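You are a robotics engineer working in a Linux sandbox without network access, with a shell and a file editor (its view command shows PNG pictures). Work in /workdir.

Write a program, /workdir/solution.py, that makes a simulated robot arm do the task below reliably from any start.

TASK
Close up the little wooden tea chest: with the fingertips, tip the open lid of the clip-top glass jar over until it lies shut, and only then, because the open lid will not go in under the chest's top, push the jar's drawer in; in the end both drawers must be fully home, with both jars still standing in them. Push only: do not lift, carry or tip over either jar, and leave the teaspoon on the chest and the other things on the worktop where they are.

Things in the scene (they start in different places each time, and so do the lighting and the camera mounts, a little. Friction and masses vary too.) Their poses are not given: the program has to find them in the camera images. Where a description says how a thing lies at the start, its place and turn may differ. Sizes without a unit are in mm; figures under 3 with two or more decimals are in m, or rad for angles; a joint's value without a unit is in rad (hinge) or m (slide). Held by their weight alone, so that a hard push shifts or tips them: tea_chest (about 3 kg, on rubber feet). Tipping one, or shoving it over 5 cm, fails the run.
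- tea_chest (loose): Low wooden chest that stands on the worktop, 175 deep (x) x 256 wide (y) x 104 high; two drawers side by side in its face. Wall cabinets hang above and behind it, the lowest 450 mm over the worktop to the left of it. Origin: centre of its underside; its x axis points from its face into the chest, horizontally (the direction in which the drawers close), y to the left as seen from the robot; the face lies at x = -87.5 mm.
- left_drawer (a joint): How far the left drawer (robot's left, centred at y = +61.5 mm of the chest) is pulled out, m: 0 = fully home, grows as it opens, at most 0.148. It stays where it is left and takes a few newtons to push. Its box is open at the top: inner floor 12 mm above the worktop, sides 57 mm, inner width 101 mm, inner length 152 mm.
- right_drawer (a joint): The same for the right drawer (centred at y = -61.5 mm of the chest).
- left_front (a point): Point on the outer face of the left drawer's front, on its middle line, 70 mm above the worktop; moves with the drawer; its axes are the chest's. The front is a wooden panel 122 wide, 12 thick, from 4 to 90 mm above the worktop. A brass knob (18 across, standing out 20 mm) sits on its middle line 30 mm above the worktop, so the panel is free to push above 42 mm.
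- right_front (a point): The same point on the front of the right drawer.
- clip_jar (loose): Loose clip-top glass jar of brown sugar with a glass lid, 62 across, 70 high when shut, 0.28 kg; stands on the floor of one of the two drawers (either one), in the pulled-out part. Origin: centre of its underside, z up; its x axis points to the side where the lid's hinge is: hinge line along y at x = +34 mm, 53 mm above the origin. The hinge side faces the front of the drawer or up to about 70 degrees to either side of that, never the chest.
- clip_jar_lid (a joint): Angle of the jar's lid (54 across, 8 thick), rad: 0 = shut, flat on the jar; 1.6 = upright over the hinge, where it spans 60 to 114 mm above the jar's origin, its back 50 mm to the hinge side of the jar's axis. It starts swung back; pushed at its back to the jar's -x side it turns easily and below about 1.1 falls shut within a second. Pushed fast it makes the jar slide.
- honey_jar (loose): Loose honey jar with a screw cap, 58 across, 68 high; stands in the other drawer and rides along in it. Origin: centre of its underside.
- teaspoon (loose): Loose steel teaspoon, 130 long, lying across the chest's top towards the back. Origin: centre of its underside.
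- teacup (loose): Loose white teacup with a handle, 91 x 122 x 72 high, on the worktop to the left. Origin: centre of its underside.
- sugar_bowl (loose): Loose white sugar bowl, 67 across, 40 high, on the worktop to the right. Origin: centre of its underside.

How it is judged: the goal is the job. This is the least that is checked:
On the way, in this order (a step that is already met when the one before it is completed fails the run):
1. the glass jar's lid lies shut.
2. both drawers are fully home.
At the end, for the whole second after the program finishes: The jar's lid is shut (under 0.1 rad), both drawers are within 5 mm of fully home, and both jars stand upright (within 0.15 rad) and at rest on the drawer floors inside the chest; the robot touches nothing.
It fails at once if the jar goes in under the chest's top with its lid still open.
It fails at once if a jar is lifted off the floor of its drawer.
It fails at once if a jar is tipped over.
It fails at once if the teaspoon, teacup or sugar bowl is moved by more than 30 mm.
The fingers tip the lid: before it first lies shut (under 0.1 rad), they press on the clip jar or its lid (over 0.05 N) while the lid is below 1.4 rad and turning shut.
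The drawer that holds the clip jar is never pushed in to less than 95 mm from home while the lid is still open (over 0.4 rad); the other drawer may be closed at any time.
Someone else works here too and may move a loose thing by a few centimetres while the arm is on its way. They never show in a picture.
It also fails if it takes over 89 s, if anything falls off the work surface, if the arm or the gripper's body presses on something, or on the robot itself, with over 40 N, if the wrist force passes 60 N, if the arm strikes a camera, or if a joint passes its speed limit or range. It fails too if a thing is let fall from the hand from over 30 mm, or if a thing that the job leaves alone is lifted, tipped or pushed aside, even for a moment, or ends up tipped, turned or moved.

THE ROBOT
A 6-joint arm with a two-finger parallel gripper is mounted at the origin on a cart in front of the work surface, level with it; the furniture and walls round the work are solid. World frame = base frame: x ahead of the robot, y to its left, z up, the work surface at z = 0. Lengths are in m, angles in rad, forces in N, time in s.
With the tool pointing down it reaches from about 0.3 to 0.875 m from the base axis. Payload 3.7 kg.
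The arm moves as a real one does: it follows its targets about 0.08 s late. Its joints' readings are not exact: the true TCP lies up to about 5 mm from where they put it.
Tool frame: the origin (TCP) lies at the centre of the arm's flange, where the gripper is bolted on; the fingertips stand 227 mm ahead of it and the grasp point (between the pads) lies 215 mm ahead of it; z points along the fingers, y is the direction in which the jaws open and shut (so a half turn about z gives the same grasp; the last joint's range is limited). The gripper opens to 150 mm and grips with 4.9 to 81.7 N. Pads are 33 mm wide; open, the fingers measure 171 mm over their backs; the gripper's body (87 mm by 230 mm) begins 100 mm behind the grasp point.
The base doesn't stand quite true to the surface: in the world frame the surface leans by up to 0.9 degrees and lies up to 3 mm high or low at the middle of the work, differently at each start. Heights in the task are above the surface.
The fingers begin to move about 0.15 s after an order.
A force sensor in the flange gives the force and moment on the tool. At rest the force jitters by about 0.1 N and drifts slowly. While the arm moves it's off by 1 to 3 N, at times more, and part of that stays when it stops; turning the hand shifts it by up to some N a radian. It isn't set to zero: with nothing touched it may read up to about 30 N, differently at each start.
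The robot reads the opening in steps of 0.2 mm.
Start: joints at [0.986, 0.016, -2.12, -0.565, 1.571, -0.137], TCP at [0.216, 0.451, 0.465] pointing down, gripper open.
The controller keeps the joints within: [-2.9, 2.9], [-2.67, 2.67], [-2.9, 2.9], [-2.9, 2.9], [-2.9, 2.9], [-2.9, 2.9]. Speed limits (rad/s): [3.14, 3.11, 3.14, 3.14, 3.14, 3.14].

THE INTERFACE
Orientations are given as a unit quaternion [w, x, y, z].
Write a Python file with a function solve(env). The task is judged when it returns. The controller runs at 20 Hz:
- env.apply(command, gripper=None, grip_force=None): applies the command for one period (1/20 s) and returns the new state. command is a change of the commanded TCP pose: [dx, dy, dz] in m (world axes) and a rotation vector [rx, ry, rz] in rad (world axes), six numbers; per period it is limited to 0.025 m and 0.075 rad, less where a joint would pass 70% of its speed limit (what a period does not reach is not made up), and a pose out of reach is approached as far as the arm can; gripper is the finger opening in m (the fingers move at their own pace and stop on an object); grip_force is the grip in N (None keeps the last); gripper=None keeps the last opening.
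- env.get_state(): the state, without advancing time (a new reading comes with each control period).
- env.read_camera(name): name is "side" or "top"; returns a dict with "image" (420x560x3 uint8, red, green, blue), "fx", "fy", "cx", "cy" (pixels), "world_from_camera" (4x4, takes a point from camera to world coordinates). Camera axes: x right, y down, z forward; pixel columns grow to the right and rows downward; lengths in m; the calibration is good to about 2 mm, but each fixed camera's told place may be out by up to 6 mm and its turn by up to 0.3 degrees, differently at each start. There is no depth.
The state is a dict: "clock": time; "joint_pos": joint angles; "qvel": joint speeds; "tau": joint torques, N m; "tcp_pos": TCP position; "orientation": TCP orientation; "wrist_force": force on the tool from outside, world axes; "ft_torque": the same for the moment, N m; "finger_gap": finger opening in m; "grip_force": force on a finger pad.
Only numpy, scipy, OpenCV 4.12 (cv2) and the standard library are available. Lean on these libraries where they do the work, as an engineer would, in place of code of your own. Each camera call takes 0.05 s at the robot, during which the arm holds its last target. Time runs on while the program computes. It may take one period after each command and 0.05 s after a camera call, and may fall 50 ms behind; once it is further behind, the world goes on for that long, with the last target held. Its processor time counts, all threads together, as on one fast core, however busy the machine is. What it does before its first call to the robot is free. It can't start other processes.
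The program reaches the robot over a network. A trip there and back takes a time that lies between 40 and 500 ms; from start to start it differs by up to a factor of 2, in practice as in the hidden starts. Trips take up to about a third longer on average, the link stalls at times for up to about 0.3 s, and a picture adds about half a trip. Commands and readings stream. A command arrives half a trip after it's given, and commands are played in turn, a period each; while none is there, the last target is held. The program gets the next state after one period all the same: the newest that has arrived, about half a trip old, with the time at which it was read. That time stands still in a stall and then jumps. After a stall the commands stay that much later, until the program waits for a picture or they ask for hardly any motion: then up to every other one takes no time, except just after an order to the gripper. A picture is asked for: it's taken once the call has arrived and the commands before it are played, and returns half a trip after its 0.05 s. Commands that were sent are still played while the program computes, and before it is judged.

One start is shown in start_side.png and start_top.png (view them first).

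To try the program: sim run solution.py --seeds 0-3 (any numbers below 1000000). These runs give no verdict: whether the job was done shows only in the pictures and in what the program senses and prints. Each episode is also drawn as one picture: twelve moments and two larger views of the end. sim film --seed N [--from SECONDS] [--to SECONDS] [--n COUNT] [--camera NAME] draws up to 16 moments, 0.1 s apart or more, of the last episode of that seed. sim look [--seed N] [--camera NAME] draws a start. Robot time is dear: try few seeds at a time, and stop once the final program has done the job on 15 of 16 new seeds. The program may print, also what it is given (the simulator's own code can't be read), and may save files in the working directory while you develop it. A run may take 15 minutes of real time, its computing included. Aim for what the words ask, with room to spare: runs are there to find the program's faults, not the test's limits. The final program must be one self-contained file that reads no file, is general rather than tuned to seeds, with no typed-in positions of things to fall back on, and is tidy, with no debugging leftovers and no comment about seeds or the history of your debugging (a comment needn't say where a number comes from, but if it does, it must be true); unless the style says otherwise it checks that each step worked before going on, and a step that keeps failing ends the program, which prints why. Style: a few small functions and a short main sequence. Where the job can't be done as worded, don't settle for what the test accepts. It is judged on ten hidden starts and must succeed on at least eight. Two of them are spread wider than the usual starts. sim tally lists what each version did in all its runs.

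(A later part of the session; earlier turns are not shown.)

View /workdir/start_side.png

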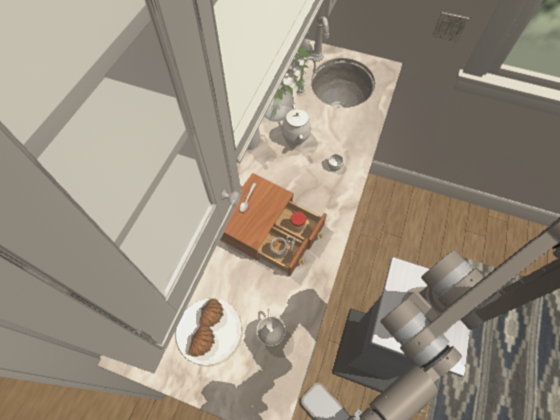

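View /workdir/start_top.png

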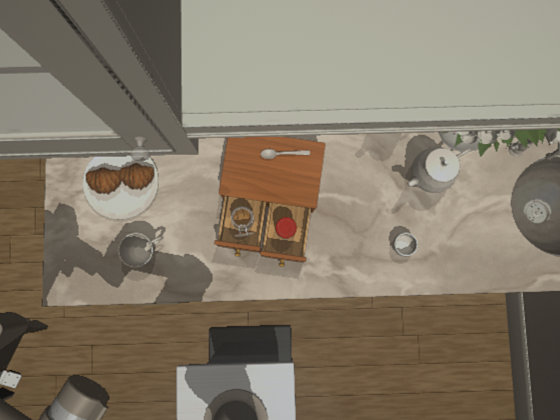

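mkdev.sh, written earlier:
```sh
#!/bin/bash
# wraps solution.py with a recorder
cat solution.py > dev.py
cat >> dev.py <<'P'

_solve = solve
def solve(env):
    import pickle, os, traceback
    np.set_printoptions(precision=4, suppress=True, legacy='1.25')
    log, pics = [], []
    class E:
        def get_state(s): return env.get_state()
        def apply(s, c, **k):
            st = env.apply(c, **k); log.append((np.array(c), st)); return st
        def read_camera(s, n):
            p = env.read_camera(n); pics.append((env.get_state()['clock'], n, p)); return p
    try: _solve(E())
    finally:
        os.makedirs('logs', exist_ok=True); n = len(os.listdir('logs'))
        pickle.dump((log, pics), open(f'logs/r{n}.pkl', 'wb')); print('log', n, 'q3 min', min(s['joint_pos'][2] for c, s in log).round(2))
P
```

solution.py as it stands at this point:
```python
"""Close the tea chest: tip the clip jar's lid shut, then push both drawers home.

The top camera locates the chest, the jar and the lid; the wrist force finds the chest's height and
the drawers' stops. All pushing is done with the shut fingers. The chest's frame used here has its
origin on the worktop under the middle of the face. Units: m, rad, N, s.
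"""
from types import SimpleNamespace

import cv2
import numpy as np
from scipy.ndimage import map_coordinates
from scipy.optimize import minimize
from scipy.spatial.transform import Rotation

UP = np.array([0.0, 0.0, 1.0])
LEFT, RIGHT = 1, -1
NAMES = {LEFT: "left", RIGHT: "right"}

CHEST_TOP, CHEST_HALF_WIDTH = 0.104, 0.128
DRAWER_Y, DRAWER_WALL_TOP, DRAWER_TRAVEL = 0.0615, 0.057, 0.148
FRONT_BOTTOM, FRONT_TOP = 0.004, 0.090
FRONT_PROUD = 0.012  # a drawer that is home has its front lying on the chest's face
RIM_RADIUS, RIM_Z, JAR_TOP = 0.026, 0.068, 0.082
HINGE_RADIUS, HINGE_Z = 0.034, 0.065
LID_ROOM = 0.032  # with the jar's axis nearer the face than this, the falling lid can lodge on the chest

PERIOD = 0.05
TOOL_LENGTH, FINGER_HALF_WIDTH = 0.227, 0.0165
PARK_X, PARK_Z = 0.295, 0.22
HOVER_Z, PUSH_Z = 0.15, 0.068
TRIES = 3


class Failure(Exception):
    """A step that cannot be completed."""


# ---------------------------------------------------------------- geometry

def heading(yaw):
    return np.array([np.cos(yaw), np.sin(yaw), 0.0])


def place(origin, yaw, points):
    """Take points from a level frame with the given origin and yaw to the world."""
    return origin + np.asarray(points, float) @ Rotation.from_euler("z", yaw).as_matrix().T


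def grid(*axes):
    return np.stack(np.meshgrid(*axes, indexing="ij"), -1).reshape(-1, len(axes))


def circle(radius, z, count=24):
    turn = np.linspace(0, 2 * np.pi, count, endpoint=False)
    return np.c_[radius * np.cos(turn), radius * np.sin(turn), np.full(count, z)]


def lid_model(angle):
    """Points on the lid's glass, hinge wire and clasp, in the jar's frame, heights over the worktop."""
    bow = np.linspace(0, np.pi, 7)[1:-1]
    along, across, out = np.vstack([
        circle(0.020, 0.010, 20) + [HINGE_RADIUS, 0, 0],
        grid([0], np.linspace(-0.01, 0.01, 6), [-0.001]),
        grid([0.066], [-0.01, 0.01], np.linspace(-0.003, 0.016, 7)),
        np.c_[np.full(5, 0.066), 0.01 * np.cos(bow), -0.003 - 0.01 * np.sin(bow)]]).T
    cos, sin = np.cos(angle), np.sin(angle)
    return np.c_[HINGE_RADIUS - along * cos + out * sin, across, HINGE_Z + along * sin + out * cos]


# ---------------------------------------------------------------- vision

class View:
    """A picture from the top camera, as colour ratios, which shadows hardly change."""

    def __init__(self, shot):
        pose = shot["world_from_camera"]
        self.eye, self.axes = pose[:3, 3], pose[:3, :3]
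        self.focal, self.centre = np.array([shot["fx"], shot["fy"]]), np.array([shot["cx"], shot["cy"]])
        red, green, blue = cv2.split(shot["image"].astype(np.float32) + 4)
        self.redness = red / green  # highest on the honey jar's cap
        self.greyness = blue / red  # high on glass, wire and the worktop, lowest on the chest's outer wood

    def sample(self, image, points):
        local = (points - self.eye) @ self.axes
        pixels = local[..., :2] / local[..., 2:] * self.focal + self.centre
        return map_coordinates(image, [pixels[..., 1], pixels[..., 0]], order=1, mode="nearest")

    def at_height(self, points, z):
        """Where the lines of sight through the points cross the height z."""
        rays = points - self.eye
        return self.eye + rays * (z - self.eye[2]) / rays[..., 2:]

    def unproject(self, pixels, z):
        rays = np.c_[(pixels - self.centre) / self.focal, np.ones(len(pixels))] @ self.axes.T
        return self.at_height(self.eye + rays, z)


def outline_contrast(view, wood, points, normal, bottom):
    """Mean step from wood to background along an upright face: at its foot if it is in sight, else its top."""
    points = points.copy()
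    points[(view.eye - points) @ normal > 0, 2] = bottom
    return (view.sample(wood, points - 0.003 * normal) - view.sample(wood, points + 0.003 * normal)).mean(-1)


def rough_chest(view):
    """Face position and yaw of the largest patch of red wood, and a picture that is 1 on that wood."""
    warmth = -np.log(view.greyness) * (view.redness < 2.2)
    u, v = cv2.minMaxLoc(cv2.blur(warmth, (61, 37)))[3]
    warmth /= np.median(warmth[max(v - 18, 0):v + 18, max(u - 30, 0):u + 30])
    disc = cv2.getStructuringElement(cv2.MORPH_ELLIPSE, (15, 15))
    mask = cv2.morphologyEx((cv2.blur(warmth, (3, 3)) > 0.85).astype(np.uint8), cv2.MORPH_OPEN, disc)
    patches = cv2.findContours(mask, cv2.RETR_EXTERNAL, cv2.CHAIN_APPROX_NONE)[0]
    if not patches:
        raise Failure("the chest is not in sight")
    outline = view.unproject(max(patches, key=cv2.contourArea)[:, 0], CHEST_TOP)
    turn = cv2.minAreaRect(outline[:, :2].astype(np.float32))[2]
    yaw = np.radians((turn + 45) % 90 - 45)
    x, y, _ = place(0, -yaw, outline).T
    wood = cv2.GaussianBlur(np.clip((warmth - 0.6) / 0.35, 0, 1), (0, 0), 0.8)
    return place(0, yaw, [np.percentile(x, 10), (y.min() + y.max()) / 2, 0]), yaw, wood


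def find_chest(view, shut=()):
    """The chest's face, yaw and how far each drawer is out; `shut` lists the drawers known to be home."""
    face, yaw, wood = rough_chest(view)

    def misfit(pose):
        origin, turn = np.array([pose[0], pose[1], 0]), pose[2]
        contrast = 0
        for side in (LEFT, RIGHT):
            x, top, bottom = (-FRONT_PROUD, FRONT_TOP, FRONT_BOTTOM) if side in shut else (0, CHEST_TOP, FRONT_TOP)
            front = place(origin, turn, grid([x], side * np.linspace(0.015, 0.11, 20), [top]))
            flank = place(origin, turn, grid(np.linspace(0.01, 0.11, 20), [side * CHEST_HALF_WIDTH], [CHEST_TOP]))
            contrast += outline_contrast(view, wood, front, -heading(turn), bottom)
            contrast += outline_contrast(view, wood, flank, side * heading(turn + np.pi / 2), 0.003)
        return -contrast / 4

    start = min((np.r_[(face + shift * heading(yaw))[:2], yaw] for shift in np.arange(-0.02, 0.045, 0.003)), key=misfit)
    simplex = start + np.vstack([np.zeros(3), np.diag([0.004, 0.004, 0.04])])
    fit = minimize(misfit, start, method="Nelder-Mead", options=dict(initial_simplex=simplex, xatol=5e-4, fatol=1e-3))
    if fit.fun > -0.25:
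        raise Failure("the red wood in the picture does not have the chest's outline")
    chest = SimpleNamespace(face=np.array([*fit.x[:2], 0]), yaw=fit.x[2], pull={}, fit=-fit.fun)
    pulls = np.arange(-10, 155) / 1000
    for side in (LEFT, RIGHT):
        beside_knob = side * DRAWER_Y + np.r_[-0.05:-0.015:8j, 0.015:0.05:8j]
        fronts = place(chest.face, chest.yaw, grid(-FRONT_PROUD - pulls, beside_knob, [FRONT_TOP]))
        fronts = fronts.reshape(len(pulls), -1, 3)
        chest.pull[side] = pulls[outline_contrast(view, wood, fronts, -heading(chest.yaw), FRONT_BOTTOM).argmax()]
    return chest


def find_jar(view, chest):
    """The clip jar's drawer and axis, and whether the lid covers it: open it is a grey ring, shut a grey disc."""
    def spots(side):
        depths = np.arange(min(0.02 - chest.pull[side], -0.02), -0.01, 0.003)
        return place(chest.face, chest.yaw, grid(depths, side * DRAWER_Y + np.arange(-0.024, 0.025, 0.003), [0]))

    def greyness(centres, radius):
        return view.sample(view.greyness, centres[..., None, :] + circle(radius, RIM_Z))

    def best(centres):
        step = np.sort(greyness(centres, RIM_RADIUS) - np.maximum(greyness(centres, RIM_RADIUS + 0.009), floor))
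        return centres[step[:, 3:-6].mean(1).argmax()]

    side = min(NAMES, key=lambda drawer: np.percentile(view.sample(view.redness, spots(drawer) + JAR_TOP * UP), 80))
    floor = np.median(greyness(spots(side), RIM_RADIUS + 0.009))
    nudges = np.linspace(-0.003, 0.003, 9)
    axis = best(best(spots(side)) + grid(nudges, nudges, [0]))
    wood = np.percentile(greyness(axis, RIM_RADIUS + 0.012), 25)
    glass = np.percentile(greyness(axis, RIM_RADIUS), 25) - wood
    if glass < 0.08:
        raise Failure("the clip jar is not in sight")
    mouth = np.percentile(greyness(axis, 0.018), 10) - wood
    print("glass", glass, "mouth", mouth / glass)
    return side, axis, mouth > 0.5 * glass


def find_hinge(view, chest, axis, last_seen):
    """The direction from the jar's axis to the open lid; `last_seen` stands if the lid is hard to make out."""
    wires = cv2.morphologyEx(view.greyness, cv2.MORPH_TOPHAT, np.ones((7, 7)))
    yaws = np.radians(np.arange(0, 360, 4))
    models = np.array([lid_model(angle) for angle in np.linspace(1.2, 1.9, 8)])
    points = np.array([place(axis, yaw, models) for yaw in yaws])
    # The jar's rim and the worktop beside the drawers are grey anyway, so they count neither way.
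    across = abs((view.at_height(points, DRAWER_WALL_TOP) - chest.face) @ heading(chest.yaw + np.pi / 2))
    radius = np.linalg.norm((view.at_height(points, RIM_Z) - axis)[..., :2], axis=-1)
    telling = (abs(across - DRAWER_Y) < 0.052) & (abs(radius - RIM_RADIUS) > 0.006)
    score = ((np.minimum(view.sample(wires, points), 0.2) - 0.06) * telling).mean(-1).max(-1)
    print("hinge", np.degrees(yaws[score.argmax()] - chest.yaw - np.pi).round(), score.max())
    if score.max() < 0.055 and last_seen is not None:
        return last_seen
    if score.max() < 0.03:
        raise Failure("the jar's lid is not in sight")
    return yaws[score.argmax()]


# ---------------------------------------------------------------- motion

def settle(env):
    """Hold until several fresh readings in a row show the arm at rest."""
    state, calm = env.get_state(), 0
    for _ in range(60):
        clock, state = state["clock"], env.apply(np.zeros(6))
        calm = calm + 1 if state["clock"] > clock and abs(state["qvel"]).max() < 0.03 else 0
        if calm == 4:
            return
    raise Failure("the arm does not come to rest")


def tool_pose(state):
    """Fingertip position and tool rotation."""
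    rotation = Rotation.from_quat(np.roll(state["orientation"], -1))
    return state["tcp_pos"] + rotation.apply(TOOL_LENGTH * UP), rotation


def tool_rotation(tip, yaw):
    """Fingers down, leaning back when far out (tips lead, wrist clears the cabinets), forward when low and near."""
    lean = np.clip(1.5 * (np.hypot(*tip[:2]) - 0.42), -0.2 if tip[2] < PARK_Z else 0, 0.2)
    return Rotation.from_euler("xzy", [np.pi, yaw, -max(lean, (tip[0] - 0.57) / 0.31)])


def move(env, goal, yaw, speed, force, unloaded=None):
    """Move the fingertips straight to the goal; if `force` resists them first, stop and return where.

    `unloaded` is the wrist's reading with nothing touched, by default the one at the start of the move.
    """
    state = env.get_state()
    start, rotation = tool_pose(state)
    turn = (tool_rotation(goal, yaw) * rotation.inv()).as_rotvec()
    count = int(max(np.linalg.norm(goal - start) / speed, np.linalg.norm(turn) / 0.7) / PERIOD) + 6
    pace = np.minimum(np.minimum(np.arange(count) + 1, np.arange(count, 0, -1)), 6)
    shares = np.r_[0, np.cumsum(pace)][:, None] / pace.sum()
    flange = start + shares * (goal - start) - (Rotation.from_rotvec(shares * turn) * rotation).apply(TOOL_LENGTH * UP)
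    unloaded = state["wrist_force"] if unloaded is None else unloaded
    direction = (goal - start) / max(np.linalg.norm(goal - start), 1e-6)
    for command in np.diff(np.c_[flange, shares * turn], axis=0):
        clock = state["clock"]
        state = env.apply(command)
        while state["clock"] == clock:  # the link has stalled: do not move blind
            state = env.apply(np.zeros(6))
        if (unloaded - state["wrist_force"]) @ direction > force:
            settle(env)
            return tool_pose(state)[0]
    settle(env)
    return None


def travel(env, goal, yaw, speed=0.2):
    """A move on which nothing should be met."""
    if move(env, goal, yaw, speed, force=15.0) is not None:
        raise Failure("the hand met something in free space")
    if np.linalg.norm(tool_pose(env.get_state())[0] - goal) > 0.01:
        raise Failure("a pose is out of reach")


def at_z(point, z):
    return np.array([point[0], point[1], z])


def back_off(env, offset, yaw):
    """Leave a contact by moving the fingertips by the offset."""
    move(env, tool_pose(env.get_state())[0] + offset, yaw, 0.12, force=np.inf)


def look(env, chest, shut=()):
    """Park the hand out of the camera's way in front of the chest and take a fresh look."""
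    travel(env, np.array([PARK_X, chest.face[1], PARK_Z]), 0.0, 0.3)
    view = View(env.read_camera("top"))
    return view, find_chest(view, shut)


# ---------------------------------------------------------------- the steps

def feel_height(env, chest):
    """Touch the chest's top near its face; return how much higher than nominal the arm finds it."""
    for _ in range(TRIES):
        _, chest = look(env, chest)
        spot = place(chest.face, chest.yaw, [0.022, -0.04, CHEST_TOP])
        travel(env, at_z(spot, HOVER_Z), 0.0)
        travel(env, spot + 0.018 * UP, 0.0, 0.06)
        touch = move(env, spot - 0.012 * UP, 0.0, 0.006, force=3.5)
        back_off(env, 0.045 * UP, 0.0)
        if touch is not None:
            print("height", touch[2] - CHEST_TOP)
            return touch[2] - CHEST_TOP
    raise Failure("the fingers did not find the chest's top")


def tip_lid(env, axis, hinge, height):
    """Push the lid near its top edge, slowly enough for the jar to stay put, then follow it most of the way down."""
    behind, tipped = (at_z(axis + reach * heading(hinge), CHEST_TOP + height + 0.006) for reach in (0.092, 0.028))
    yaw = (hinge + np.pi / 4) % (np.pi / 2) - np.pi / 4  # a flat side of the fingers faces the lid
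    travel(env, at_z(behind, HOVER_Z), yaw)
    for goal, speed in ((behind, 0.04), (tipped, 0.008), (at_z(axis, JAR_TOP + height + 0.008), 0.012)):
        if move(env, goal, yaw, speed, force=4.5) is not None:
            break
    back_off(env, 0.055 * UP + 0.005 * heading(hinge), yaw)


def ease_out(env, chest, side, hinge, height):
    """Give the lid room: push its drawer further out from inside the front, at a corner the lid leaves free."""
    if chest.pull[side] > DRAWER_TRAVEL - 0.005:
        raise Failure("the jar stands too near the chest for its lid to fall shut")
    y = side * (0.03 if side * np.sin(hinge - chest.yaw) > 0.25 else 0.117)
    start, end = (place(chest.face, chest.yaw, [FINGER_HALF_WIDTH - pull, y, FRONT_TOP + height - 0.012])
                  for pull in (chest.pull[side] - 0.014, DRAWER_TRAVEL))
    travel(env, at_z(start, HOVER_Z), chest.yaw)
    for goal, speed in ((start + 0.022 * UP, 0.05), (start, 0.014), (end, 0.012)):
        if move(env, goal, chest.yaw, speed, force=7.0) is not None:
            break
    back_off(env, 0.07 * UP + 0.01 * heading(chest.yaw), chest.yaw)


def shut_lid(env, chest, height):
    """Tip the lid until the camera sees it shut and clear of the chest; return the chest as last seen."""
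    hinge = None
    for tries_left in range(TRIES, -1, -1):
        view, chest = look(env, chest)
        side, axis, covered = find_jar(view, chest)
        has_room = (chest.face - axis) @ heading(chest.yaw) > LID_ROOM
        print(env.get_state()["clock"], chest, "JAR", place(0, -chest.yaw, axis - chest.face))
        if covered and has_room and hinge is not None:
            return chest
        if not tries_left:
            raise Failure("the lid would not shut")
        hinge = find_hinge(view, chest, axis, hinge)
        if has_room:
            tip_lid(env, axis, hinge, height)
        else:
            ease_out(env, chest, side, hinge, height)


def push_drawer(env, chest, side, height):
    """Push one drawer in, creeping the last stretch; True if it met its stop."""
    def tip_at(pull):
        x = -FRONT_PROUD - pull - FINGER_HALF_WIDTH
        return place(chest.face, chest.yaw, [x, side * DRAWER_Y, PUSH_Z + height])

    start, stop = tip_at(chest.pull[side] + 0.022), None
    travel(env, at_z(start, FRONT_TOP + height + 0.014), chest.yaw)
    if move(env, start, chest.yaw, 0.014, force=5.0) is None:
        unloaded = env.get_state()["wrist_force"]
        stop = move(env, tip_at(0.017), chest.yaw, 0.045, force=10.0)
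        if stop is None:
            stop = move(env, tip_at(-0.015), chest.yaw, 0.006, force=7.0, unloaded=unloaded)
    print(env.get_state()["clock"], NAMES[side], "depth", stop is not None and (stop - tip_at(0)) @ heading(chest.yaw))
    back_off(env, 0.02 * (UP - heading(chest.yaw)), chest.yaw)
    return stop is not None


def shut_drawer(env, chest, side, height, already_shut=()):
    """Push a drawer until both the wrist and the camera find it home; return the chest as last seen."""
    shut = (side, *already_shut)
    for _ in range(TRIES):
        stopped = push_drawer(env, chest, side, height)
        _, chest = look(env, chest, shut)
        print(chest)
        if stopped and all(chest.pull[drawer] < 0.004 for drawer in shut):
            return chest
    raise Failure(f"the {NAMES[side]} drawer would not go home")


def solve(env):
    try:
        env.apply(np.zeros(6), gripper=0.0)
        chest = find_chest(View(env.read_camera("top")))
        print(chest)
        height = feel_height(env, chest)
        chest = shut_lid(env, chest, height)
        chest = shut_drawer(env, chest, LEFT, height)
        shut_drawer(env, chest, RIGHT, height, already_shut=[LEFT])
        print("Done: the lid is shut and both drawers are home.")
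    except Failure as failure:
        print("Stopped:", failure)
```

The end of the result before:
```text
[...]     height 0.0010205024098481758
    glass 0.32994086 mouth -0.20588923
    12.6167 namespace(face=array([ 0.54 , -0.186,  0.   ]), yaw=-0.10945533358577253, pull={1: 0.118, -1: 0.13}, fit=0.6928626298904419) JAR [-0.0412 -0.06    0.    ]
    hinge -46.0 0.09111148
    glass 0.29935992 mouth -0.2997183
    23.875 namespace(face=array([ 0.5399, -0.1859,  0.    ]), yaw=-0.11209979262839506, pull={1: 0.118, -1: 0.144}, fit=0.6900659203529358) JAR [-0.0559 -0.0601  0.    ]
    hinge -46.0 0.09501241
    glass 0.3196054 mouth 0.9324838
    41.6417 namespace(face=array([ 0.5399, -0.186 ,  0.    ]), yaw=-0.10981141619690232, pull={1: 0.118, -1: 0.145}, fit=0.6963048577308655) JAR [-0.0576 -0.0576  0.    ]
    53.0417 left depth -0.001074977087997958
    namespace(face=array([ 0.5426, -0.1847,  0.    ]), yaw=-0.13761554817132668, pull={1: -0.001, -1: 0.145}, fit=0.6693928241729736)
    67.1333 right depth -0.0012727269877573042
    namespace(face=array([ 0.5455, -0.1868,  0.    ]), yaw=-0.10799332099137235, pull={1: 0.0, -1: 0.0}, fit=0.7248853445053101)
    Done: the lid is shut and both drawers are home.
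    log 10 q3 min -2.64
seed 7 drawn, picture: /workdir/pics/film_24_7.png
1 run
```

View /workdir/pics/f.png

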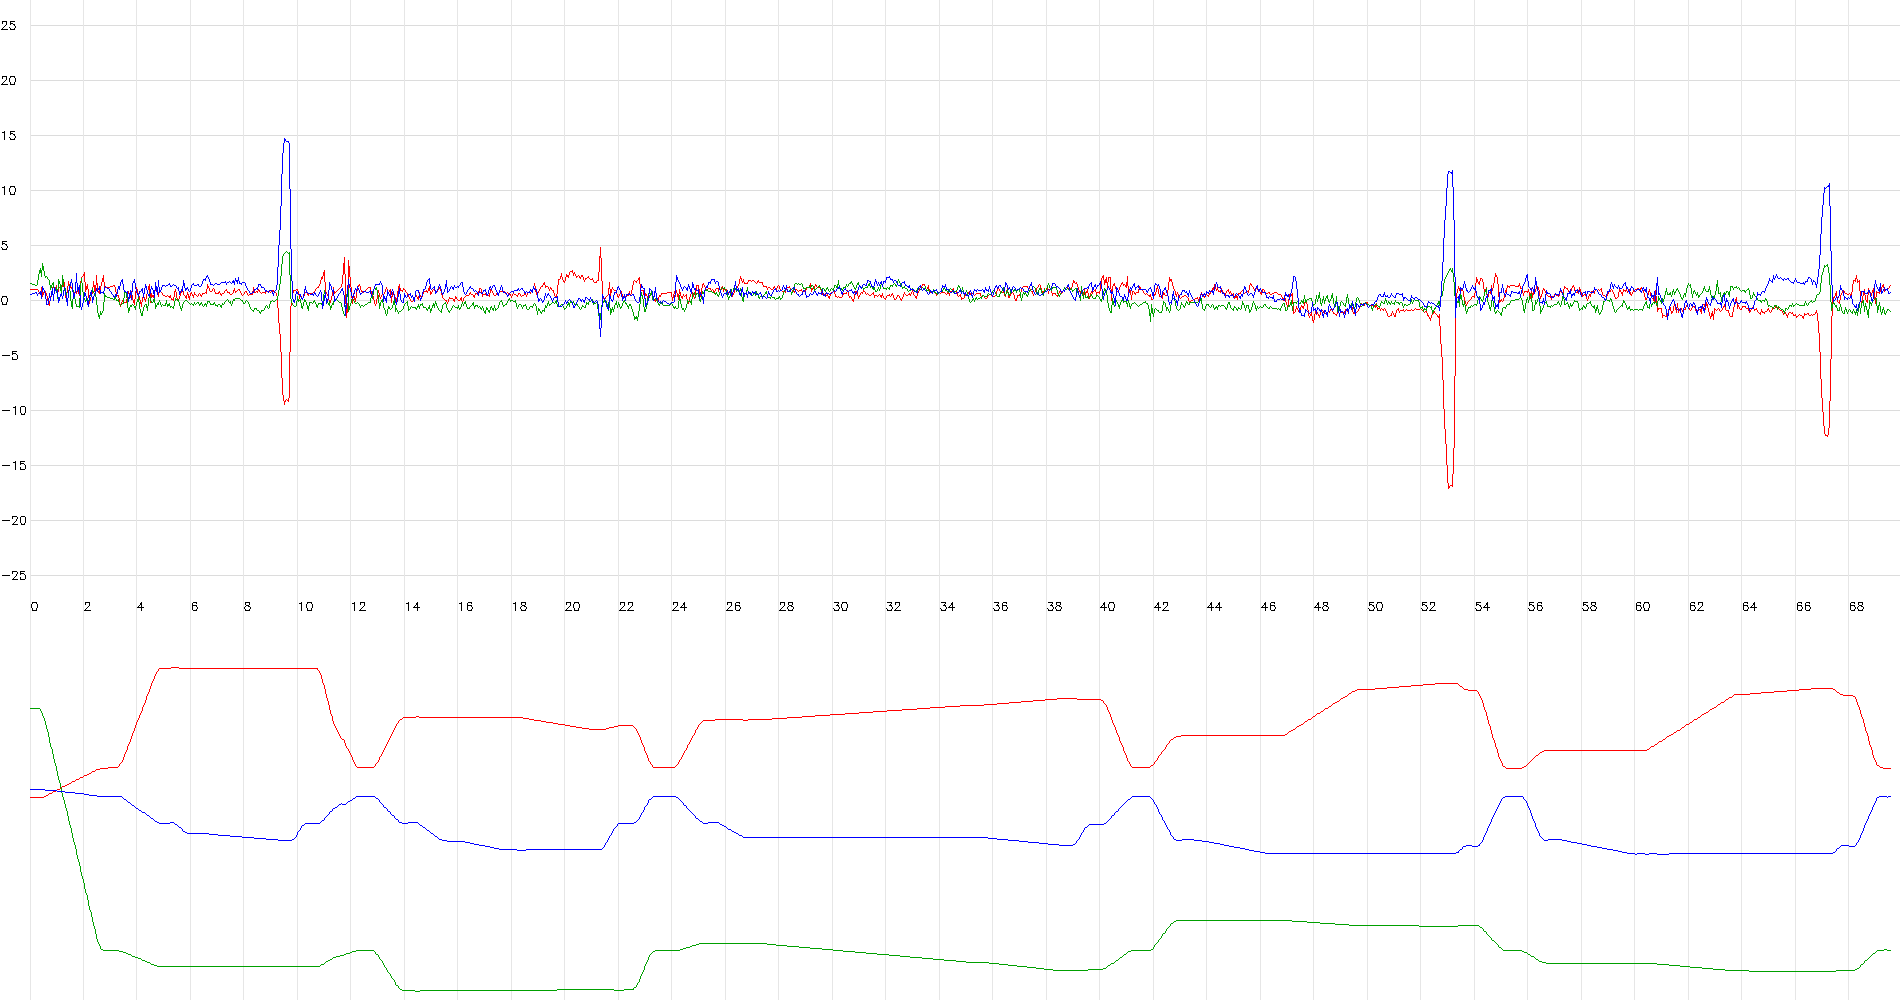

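```bash
cd /workdir; cat > edit.py <<'E'
import re
s=open('solution.py').read()
def rep(a,b):
    global s
    assert s.count(a)==1,a
    s=s.replace(a,b)
for k in('print("glass"','print("hinge"','print("height"','print(env.get_state()','print(chest)'):
    s=''.join(l for l in s.splitlines(True) if not l.strip().startswith(k))
rep(', pull={}, fit=-fit.fun)',', pull={})')
a=s.index('def move');b=s.index('def travel')
s=s[:a]+'''def move(env, goal, yaw, speed, force, unloaded=None):
    """Move the fingertips straight to the goal; if something resists with `force`, stop and return where.

    `unloaded` is the wrist's reading with nothing touched, by default the one at the start of the move.
    """
    def resistance(reading):
        return (unloaded - reading["wrist_force"]) @ (goal - start) / max(distance, 1e-6)

    state = env.get_state()
    unloaded = state["wrist_force"] if unloaded is None else unloaded
    start, rotation = tool_pose(state)
    distance, turn = np.linalg.norm(goal - start), (tool_rotation(goal, yaw) * rotation.inv()).as_rotvec()
    count = int(max(distance / speed, np.linalg.norm(turn) / TURN_SPEED) / PERIOD) + RAMP
    pace = np.minimum(np.minimum(np.arange(count) + 1, np.arange(count, 0, -1)), RAMP)
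    shares = np.r_[0, np.cumsum(pace)][:, None] / pace.sum()
    flange = start + shares * (goal - start) - (Rotation.from_rotvec(shares * turn) * rotation).apply(TOOL_LENGTH * UP)
    for command in np.diff(np.c_[flange, shares * turn], axis=0):
        clock, state = state["clock"], env.apply(command)
        while state["clock"] == clock:  # the link has stalled: do not move blind
            state = env.apply(np.zeros(6))
        if resistance(state) > force:
            state = settle(env)
            if resistance(state) > 0.75 * force:  # still there at rest, so not sensor noise
                return tool_pose(state)[0]
    settle(env)
    return None


'''+s[b:]
rep('''show the arm at rest."""''','''show the arm at rest; return the last."""''')
rep('''        if calm == 4:
            return
''','''        if calm == 4:
            return state
''')
rep('PERIOD = 0.05','PERIOD, RAMP, TURN_SPEED = 0.05, 6, 0.7  # RAMP: periods to reach full speed')
rep('0.006, force=7.0, unloaded','0.005, force=7.0, unloaded')
rep('''def at_z(point, z):
    return np.array([point[0], point[1], z])


''','')
rep('''def grid(''','''def at_z(point, z):
    return np.array([point[0], point[1], z])


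def grid(''')
rep('''    return view, find_chest(view, shut)
''','''    chest = find_chest(view, shut)
    print(f"Chest at {millimetres(chest.face[:2])}, turned {chest.yaw:.2f} rad; "
          f"drawers out by {millimetres(chest.pull.values())}.")
    return view, chest
''')
rep('''        has_room = (chest''','''        print(f"Clip jar at {millimetres(axis[:2])}, {'covered' if covered else 'open'}.")
        has_room = (chest''')
rep('''# ---------------------------------------------------------------- geometry
''','''def millimetres(lengths):
    return "(" + ", ".join(str(round(1000 * length)) for length in lengths) + ") mm"


# ---------------------------------------------------------------- geometry
''')
rep('''        if covered and has_room and hinge is not None:
''','''        if covered and has_room and hinge is not None:  # it must have been seen open first
''')
open('solution.py','w').write(s)
E
python3 edit.py; cat solution.py; ./mkdev.sh; for s in 107 148 156 150; do sim run dev.py --seeds $s; done
```

```text
"""Close the tea chest: tip the clip jar's lid shut, then push both drawers home.

The top camera locates the chest, the jar and the lid; the wrist force finds the chest's height and
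the drawers' stops. All pushing is done with the shut fingers. The chest's frame used here has its
origin on the worktop under the middle of the face. Units: m, rad, N, s.
"""
from types import SimpleNamespace

import cv2
import numpy as np
from scipy.ndimage import map_coordinates
from scipy.optimize import minimize
from scipy.spatial.transform import Rotation

UP = np.array([0.0, 0.0, 1.0])
LEFT, RIGHT = 1, -1
NAMES = {LEFT: "left", RIGHT: "right"}

CHEST_TOP, CHEST_HALF_WIDTH = 0.104, 0.128
DRAWER_Y, DRAWER_WALL_TOP, DRAWER_TRAVEL = 0.0615, 0.057, 0.148
FRONT_BOTTOM, FRONT_TOP = 0.004, 0.090
FRONT_PROUD = 0.012  # a drawer that is home has its front lying on the chest's face
RIM_RADIUS, RIM_Z, JAR_TOP = 0.026, 0.068, 0.082
HINGE_RADIUS, HINGE_Z = 0.034, 0.065
LID_ROOM = 0.032  # with the jar's axis nearer the face than this, the falling lid can lodge on the chest

PERIOD, RAMP, TURN_SPEED = 0.05, 6, 0.7  # RAMP: periods to reach full speed
TOOL_LENGTH, FINGER_HALF_WIDTH = 0.227, 0.0165
PARK_X, PARK_Z = 0.295, 0.22
HOVER_Z, PUSH_Z = 0.15, 0.068
TRIES = 3


class Failure(Exception):
    """A step that cannot be completed."""


def millimetres(lengths):
    return "(" + ", ".join(str(round(1000 * length)) for length in lengths) + ") mm"


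# ---------------------------------------------------------------- geometry

def heading(yaw):
    return np.array([np.cos(yaw), np.sin(yaw), 0.0])


def place(origin, yaw, points):
    """Take points from a level frame with the given origin and yaw to the world."""
    return origin + np.asarray(points, float) @ Rotation.from_euler("z", yaw).as_matrix().T


def at_z(point, z):
    return np.array([point[0], point[1], z])


def grid(*axes):
    return np.stack(np.meshgrid(*axes, indexing="ij"), -1).reshape(-1, len(axes))


def circle(radius, z, count=24):
    turn = np.linspace(0, 2 * np.pi, count, endpoint=False)
    return np.c_[radius * np.cos(turn), radius * np.sin(turn), np.full(count, z)]


def lid_model(angle):
    """Points on the lid's glass, hinge wire and clasp, in the jar's frame, heights over the worktop."""
    bow = np.linspace(0, np.pi, 7)[1:-1]
    along, across, out = np.vstack([
        circle(0.020, 0.010, 20) + [HINGE_RADIUS, 0, 0],
        grid([0], np.linspace(-0.01, 0.01, 6), [-0.001]),
        grid([0.066], [-0.01, 0.01], np.linspace(-0.003, 0.016, 7)),
        np.c_[np.full(5, 0.066), 0.01 * np.cos(bow), -0.003 - 0.01 * np.sin(bow)]]).T
    cos, sin = np.cos(angle), np.sin(angle)
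    return np.c_[HINGE_RADIUS - along * cos + out * sin, across, HINGE_Z + along * sin + out * cos]


# ---------------------------------------------------------------- vision

class View:
    """A picture from the top camera, as colour ratios, which shadows hardly change."""

    def __init__(self, shot):
        pose = shot["world_from_camera"]
        self.eye, self.axes = pose[:3, 3], pose[:3, :3]
        self.focal, self.centre = np.array([shot["fx"], shot["fy"]]), np.array([shot["cx"], shot["cy"]])
        red, green, blue = cv2.split(shot["image"].astype(np.float32) + 4)
        self.redness = red / green  # highest on the honey jar's cap
        self.greyness = blue / red  # high on glass, wire and the worktop, lowest on the chest's outer wood

    def sample(self, image, points):
        local = (points - self.eye) @ self.axes
        pixels = local[..., :2] / local[..., 2:] * self.focal + self.centre
        return map_coordinates(image, [pixels[..., 1], pixels[..., 0]], order=1, mode="nearest")

    def at_height(self, points, z):
        """Where the lines of sight through the points cross the height z."""
        rays = points - self.eye
        return self.eye + rays * (z - self.eye[2]) / rays[..., 2:]

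    def unproject(self, pixels, z):
        rays = np.c_[(pixels - self.centre) / self.focal, np.ones(len(pixels))] @ self.axes.T
        return self.at_height(self.eye + rays, z)


def outline_contrast(view, wood, points, normal, bottom):
    """Mean step from wood to background along an upright face: at its foot if it is in sight, else its top."""
    points = points.copy()
    points[(view.eye - points) @ normal > 0, 2] = bottom
    return (view.sample(wood, points - 0.003 * normal) - view.sample(wood, points + 0.003 * normal)).mean(-1)


def rough_chest(view):
    """Face position and yaw of the largest patch of red wood, and a picture that is 1 on that wood."""
    warmth = -np.log(view.greyness) * (view.redness < 2.2)
    u, v = cv2.minMaxLoc(cv2.blur(warmth, (61, 37)))[3]
    warmth /= np.median(warmth[max(v - 18, 0):v + 18, max(u - 30, 0):u + 30])
    disc = cv2.getStructuringElement(cv2.MORPH_ELLIPSE, (15, 15))
    mask = cv2.morphologyEx((cv2.blur(warmth, (3, 3)) > 0.85).astype(np.uint8), cv2.MORPH_OPEN, disc)
    patches = cv2.findContours(mask, cv2.RETR_EXTERNAL, cv2.CHAIN_APPROX_NONE)[0]
    if not patches:
        raise Failure("the chest is not in sight")
    outline = view.unproject(max(patches, key=cv2.contourArea)[:, 0], CHEST_TOP)
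    turn = cv2.minAreaRect(outline[:, :2].astype(np.float32))[2]
    yaw = np.radians((turn + 45) % 90 - 45)
    x, y, _ = place(0, -yaw, outline).T
    wood = cv2.GaussianBlur(np.clip((warmth - 0.6) / 0.35, 0, 1), (0, 0), 0.8)
    return place(0, yaw, [np.percentile(x, 10), (y.min() + y.max()) / 2, 0]), yaw, wood


def find_chest(view, shut=()):
    """The chest's face, yaw and how far each drawer is out; `shut` lists the drawers known to be home."""
    face, yaw, wood = rough_chest(view)

    def misfit(pose):
        origin, turn = np.array([pose[0], pose[1], 0]), pose[2]
        contrast = 0
        for side in (LEFT, RIGHT):
            x, top, bottom = (-FRONT_PROUD, FRONT_TOP, FRONT_BOTTOM) if side in shut else (0, CHEST_TOP, FRONT_TOP)
            front = place(origin, turn, grid([x], side * np.linspace(0.015, 0.11, 20), [top]))
            flank = place(origin, turn, grid(np.linspace(0.01, 0.11, 20), [side * CHEST_HALF_WIDTH], [CHEST_TOP]))
            contrast += outline_contrast(view, wood, front, -heading(turn), bottom)
            contrast += outline_contrast(view, wood, flank, side * heading(turn + np.pi / 2), 0.003)
        return -contrast / 4

    start = min((np.r_[(face + shift * heading(yaw))[:2], yaw] for shift in np.arange(-0.02, 0.045, 0.003)), key=misfit)
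    simplex = start + np.vstack([np.zeros(3), np.diag([0.004, 0.004, 0.04])])
    fit = minimize(misfit, start, method="Nelder-Mead", options=dict(initial_simplex=simplex, xatol=5e-4, fatol=1e-3))
    if fit.fun > -0.25:
        raise Failure("the red wood in the picture does not have the chest's outline")
    chest = SimpleNamespace(face=np.array([*fit.x[:2], 0]), yaw=fit.x[2], pull={})
    pulls = np.arange(-10, 155) / 1000
    for side in (LEFT, RIGHT):
        beside_knob = side * DRAWER_Y + np.r_[-0.05:-0.015:8j, 0.015:0.05:8j]
        fronts = place(chest.face, chest.yaw, grid(-FRONT_PROUD - pulls, beside_knob, [FRONT_TOP]))
        fronts = fronts.reshape(len(pulls), -1, 3)
        chest.pull[side] = pulls[outline_contrast(view, wood, fronts, -heading(chest.yaw), FRONT_BOTTOM).argmax()]
    return chest


def find_jar(view, chest):
    """The clip jar's drawer and axis, and whether the lid covers it: open it is a grey ring, shut a grey disc."""
    def spots(side):
        depths = np.arange(min(0.02 - chest.pull[side], -0.02), -0.01, 0.003)
        return place(chest.face, chest.yaw, grid(depths, side * DRAWER_Y + np.arange(-0.024, 0.025, 0.003), [0]))

    def greyness(centres, radius):
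        return view.sample(view.greyness, centres[..., None, :] + circle(radius, RIM_Z))

    def best(centres):
        step = np.sort(greyness(centres, RIM_RADIUS) - np.maximum(greyness(centres, RIM_RADIUS + 0.009), floor))
        return centres[step[:, 3:-6].mean(1).argmax()]

    side = min(NAMES, key=lambda drawer: np.percentile(view.sample(view.redness, spots(drawer) + JAR_TOP * UP), 80))
    floor = np.median(greyness(spots(side), RIM_RADIUS + 0.009))
    nudges = np.linspace(-0.003, 0.003, 9)
    axis = best(best(spots(side)) + grid(nudges, nudges, [0]))
    wood = np.percentile(greyness(axis, RIM_RADIUS + 0.012), 25)
    glass = np.percentile(greyness(axis, RIM_RADIUS), 25) - wood
    if glass < 0.08:
        raise Failure("the clip jar is not in sight")
    mouth = np.percentile(greyness(axis, 0.018), 10) - wood
    return side, axis, mouth > 0.5 * glass


def find_hinge(view, chest, axis, last_seen):
    """The direction from the jar's axis to the open lid; `last_seen` stands if the lid is hard to make out."""
    wires = cv2.morphologyEx(view.greyness, cv2.MORPH_TOPHAT, np.ones((7, 7)))
    yaws = np.radians(np.arange(0, 360, 4))
    models = np.array([lid_model(angle) for angle in np.linspace(1.2, 1.9, 8)])
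    points = np.array([place(axis, yaw, models) for yaw in yaws])
    # The jar's rim and the worktop beside the drawers are grey anyway, so they count neither way.
    across = abs((view.at_height(points, DRAWER_WALL_TOP) - chest.face) @ heading(chest.yaw + np.pi / 2))
    radius = np.linalg.norm((view.at_height(points, RIM_Z) - axis)[..., :2], axis=-1)
    telling = (abs(across - DRAWER_Y) < 0.052) & (abs(radius - RIM_RADIUS) > 0.006)
    score = ((np.minimum(view.sample(wires, points), 0.2) - 0.06) * telling).mean(-1).max(-1)
    if score.max() < 0.055 and last_seen is not None:
        return last_seen
    if score.max() < 0.03:
        raise Failure("the jar's lid is not in sight")
    return yaws[score.argmax()]


# ---------------------------------------------------------------- motion

def settle(env):
    """Hold until several fresh readings in a row show the arm at rest; return the last."""
    state, calm = env.get_state(), 0
    for _ in range(60):
        clock, state = state["clock"], env.apply(np.zeros(6))
        calm = calm + 1 if state["clock"] > clock and abs(state["qvel"]).max() < 0.03 else 0
        if calm == 4:
            return state
    raise Failure("the arm does not come to rest")


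def tool_pose(state):
    """Fingertip position and tool rotation."""
    rotation = Rotation.from_quat(np.roll(state["orientation"], -1))
    return state["tcp_pos"] + rotation.apply(TOOL_LENGTH * UP), rotation


def tool_rotation(tip, yaw):
    """Fingers down, leaning back when far out (tips lead, wrist clears the cabinets), forward when low and near."""
    lean = np.clip(1.5 * (np.hypot(*tip[:2]) - 0.42), -0.2 if tip[2] < PARK_Z else 0, 0.2)
    return Rotation.from_euler("xzy", [np.pi, yaw, -max(lean, (tip[0] - 0.57) / 0.31)])


def move(env, goal, yaw, speed, force, unloaded=None):
    """Move the fingertips straight to the goal; if something resists with `force`, stop and return where.

    `unloaded` is the wrist's reading with nothing touched, by default the one at the start of the move.
    """
    def resistance(reading):
        return (unloaded - reading["wrist_force"]) @ (goal - start) / max(distance, 1e-6)

    state = env.get_state()
    unloaded = state["wrist_force"] if unloaded is None else unloaded
    start, rotation = tool_pose(state)
    distance, turn = np.linalg.norm(goal - start), (tool_rotation(goal, yaw) * rotation.inv()).as_rotvec()
    count = int(max(distance / speed, np.linalg.norm(turn) / TURN_SPEED) / PERIOD) + RAMP
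    pace = np.minimum(np.minimum(np.arange(count) + 1, np.arange(count, 0, -1)), RAMP)
    shares = np.r_[0, np.cumsum(pace)][:, None] / pace.sum()
    flange = start + shares * (goal - start) - (Rotation.from_rotvec(shares * turn) * rotation).apply(TOOL_LENGTH * UP)
    for command in np.diff(np.c_[flange, shares * turn], axis=0):
        clock, state = state["clock"], env.apply(command)
        while state["clock"] == clock:  # the link has stalled: do not move blind
            state = env.apply(np.zeros(6))
        if resistance(state) > force:
            state = settle(env)
            if resistance(state) > 0.75 * force:  # still there at rest, so not sensor noise
                return tool_pose(state)[0]
    settle(env)
    return None


def travel(env, goal, yaw, speed=0.2):
    """A move on which nothing should be met."""
    if move(env, goal, yaw, speed, force=15.0) is not None:
        raise Failure("the hand met something in free space")
    if np.linalg.norm(tool_pose(env.get_state())[0] - goal) > 0.01:
        raise Failure("a pose is out of reach")


def back_off(env, offset, yaw):
    """Leave a contact by moving the fingertips by the offset."""
    move(env, tool_pose(env.get_state())[0] + offset, yaw, 0.12, force=np.inf)


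def look(env, chest, shut=()):
    """Park the hand out of the camera's way in front of the chest and take a fresh look."""
    travel(env, np.array([PARK_X, chest.face[1], PARK_Z]), 0.0, 0.3)
    view = View(env.read_camera("top"))
    chest = find_chest(view, shut)
    print(f"Chest at {millimetres(chest.face[:2])}, turned {chest.yaw:.2f} rad; "
          f"drawers out by {millimetres(chest.pull.values())}.")
    return view, chest


# ---------------------------------------------------------------- the steps

def feel_height(env, chest):
    """Touch the chest's top near its face; return how much higher than nominal the arm finds it."""
    for _ in range(TRIES):
        _, chest = look(env, chest)
        spot = place(chest.face, chest.yaw, [0.022, -0.04, CHEST_TOP])
        travel(env, at_z(spot, HOVER_Z), 0.0)
        travel(env, spot + 0.018 * UP, 0.0, 0.06)
        touch = move(env, spot - 0.012 * UP, 0.0, 0.006, force=3.5)
        back_off(env, 0.045 * UP, 0.0)
        if touch is not None:
            return touch[2] - CHEST_TOP
    raise Failure("the fingers did not find the chest's top")


def tip_lid(env, axis, hinge, height):
    """Push the lid near its top edge, slowly enough for the jar to stay put, then follow it most of the way down."""
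    behind, tipped = (at_z(axis + reach * heading(hinge), CHEST_TOP + height + 0.006) for reach in (0.092, 0.028))
    yaw = (hinge + np.pi / 4) % (np.pi / 2) - np.pi / 4  # a flat side of the fingers faces the lid
    travel(env, at_z(behind, HOVER_Z), yaw)
    for goal, speed in ((behind, 0.04), (tipped, 0.008), (at_z(axis, JAR_TOP + height + 0.008), 0.012)):
        if move(env, goal, yaw, speed, force=4.5) is not None:
            break
    back_off(env, 0.055 * UP + 0.005 * heading(hinge), yaw)


def ease_out(env, chest, side, hinge, height):
    """Give the lid room: push its drawer further out from inside the front, at a corner the lid leaves free."""
    if chest.pull[side] > DRAWER_TRAVEL - 0.005:
        raise Failure("the jar stands too near the chest for its lid to fall shut")
    y = side * (0.03 if side * np.sin(hinge - chest.yaw) > 0.25 else 0.117)
    start, end = (place(chest.face, chest.yaw, [FINGER_HALF_WIDTH - pull, y, FRONT_TOP + height - 0.012])
                  for pull in (chest.pull[side] - 0.014, DRAWER_TRAVEL))
    travel(env, at_z(start, HOVER_Z), chest.yaw)
    for goal, speed in ((start + 0.022 * UP, 0.05), (start, 0.014), (end, 0.012)):
        if move(env, goal, chest.yaw, speed, force=7.0) is not None:
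            break
    back_off(env, 0.07 * UP + 0.01 * heading(chest.yaw), chest.yaw)


def shut_lid(env, chest, height):
    """Tip the lid until the camera sees it shut and clear of the chest; return the chest as last seen."""
    hinge = None
    for tries_left in range(TRIES, -1, -1):
        view, chest = look(env, chest)
        side, axis, covered = find_jar(view, chest)
        print(f"Clip jar at {millimetres(axis[:2])}, {'covered' if covered else 'open'}.")
        has_room = (chest.face - axis) @ heading(chest.yaw) > LID_ROOM
        if covered and has_room and hinge is not None:  # it must have been seen open first
            return chest
        if not tries_left:
            raise Failure("the lid would not shut")
        hinge = find_hinge(view, chest, axis, hinge)
        if has_room:
            tip_lid(env, axis, hinge, height)
        else:
            ease_out(env, chest, side, hinge, height)


def push_drawer(env, chest, side, height):
    """Push one drawer in, creeping the last stretch; True if it met its stop."""
    def tip_at(pull):
        x = -FRONT_PROUD - pull - FINGER_HALF_WIDTH
        return place(chest.face, chest.yaw, [x, side * DRAWER_Y, PUSH_Z + height])

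    start, stop = tip_at(chest.pull[side] + 0.022), None
    travel(env, at_z(start, FRONT_TOP + height + 0.014), chest.yaw)
    if move(env, start, chest.yaw, 0.014, force=5.0) is None:
        unloaded = env.get_state()["wrist_force"]
        stop = move(env, tip_at(0.017), chest.yaw, 0.045, force=10.0)
        if stop is None:
            stop = move(env, tip_at(-0.015), chest.yaw, 0.005, force=7.0, unloaded=unloaded)
    back_off(env, 0.02 * (UP - heading(chest.yaw)), chest.yaw)
    return stop is not None


def shut_drawer(env, chest, side, height, already_shut=()):
    """Push a drawer until both the wrist and the camera find it home; return the chest as last seen."""
    shut = (side, *already_shut)
    for _ in range(TRIES):
        stopped = push_drawer(env, chest, side, height)
        _, chest = look(env, chest, shut)
        if stopped and all(chest.pull[drawer] < 0.004 for drawer in shut):
            return chest
    raise Failure(f"the {NAMES[side]} drawer would not go home")


def solve(env):
    try:
        env.apply(np.zeros(6), gripper=0.0)
        chest = find_chest(View(env.read_camera("top")))
        height = feel_height(env, chest)
        chest = shut_lid(env, chest, height)
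        chest = shut_drawer(env, chest, LEFT, height)
        shut_drawer(env, chest, RIGHT, height, already_shut=[LEFT])
        print("Done: the lid is shut and both drawers are home.")
    except Failure as failure:
        print("Stopped:", failure)
seed 107: ran (62.62 s, 0.07 s of it while the program computed)
  peaks (forces smoothed over 0.04 s; joint_speed as a share of its limit): {'wrist_N': 17.35, 'joint_speed': 0.36}
  printed:
    Chest at (590, -252) mm, turned 0.09 rad; drawers out by (123, 115) mm.
    Chest at (590, -252) mm, turned 0.09 rad; drawers out by (123, 115) mm.
    Clip jar at (513, -194) mm, open.
    Chest at (590, -252) mm, turned 0.09 rad; drawers out by (123, 114) mm.
    Clip jar at (512, -193) mm, covered.
    Chest at (591, -250) mm, turned 0.07 rad; drawers out by (-1, 115) mm.
    Chest at (593, -251) mm, turned 0.09 rad; drawers out by (0, 0) mm.
    Done: the lid is shut and both drawers are home.
    log 11 q3 min -2.55
seed 107 drawn, picture: /workdir/pics/film_25_107.png
1 run
seed 148: ran (63.61 s, 0.07 s of it while the program computed)
  peaks (forces smoothed over 0.04 s; joint_speed as a share of its limit): {'wrist_N': 18.74, 'joint_speed': 0.36}
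  printed:
    Chest at (544, -261) mm, turned 0.07 rad; drawers out by (121, 132) mm.
    Chest at (544, -261) mm, turned 0.07 rad; drawers out by (121, 132) mm.
    Clip jar at (466, -323) mm, open.
    Chest at (544, -261) mm, turned 0.07 rad; drawers out by (121, 132) mm.
    Clip jar at (466, -322) mm, covered.
    Chest at (547, -259) mm, turned 0.04 rad; drawers out by (-1, 133) mm.
    Chest at (549, -260) mm, turned 0.07 rad; drawers out by (0, 0) mm.
    Done: the lid is shut and both drawers are home.
    log 12 q3 min -2.6
seed 148 drawn, picture: /workdir/pics/film_26_148.png
1 run
seed 156: ran (58.48 s, 0.07 s of it while the program computed)
  peaks (forces smoothed over 0.04 s; joint_speed as a share of its limit): {'wrist_N': 18.25, 'joint_speed': 0.38}
  printed:
    Chest at (504, -289) mm, turned -0.17 rad; drawers out by (118, 129) mm.
    Chest at (504, -289) mm, turned -0.17 rad; drawers out by (118, 129) mm.
    Clip jar at (476, -220) mm, open.
    Chest at (504, -289) mm, turned -0.17 rad; drawers out by (118, 129) mm.
    Clip jar at (476, -216) mm, covered.
    Chest at (506, -288) mm, turned -0.19 rad; drawers out by (-1, 130) mm.
    Chest at (508, -290) mm, turned -0.17 rad; drawers out by (0, 0) mm.
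    Done: the lid is shut and both drawers are home.
    log 13 q3 min -2.63
seed 156 drawn, picture: /workdir/pics/film_27_156.png
1 run
seed 150: ran (62.03 s, 0.11 s of it while the program computed)
  peaks (forces smoothed over 0.04 s; joint_speed as a share of its limit): {'wrist_N': 18.93, 'joint_speed': 0.5}
  printed:
    Chest at (591, -54) mm, turned -0.07 rad; drawers out by (126, 127) mm.
    Chest at (591, -54) mm, turned -0.06 rad; drawers out by (126, 127) mm.
    Clip jar at (518, -109) mm, open.
    Chest at (591, -54) mm, turned -0.07 rad; drawers out by (126, 127) mm.
    Clip jar at (515, -108) mm, covered.
    Chest at (593, -53) mm, turned -0.09 rad; drawers out by (-1, 128) mm.
    Chest at (595, -54) mm, turned -0.07 rad; drawers out by (0, 0) mm.
    Done: the lid is shut and both drawers are home.
    log 14 q3 min -2.61
seed 150 drawn, picture: /workdir/pics/film_28_150.png
1 run
```

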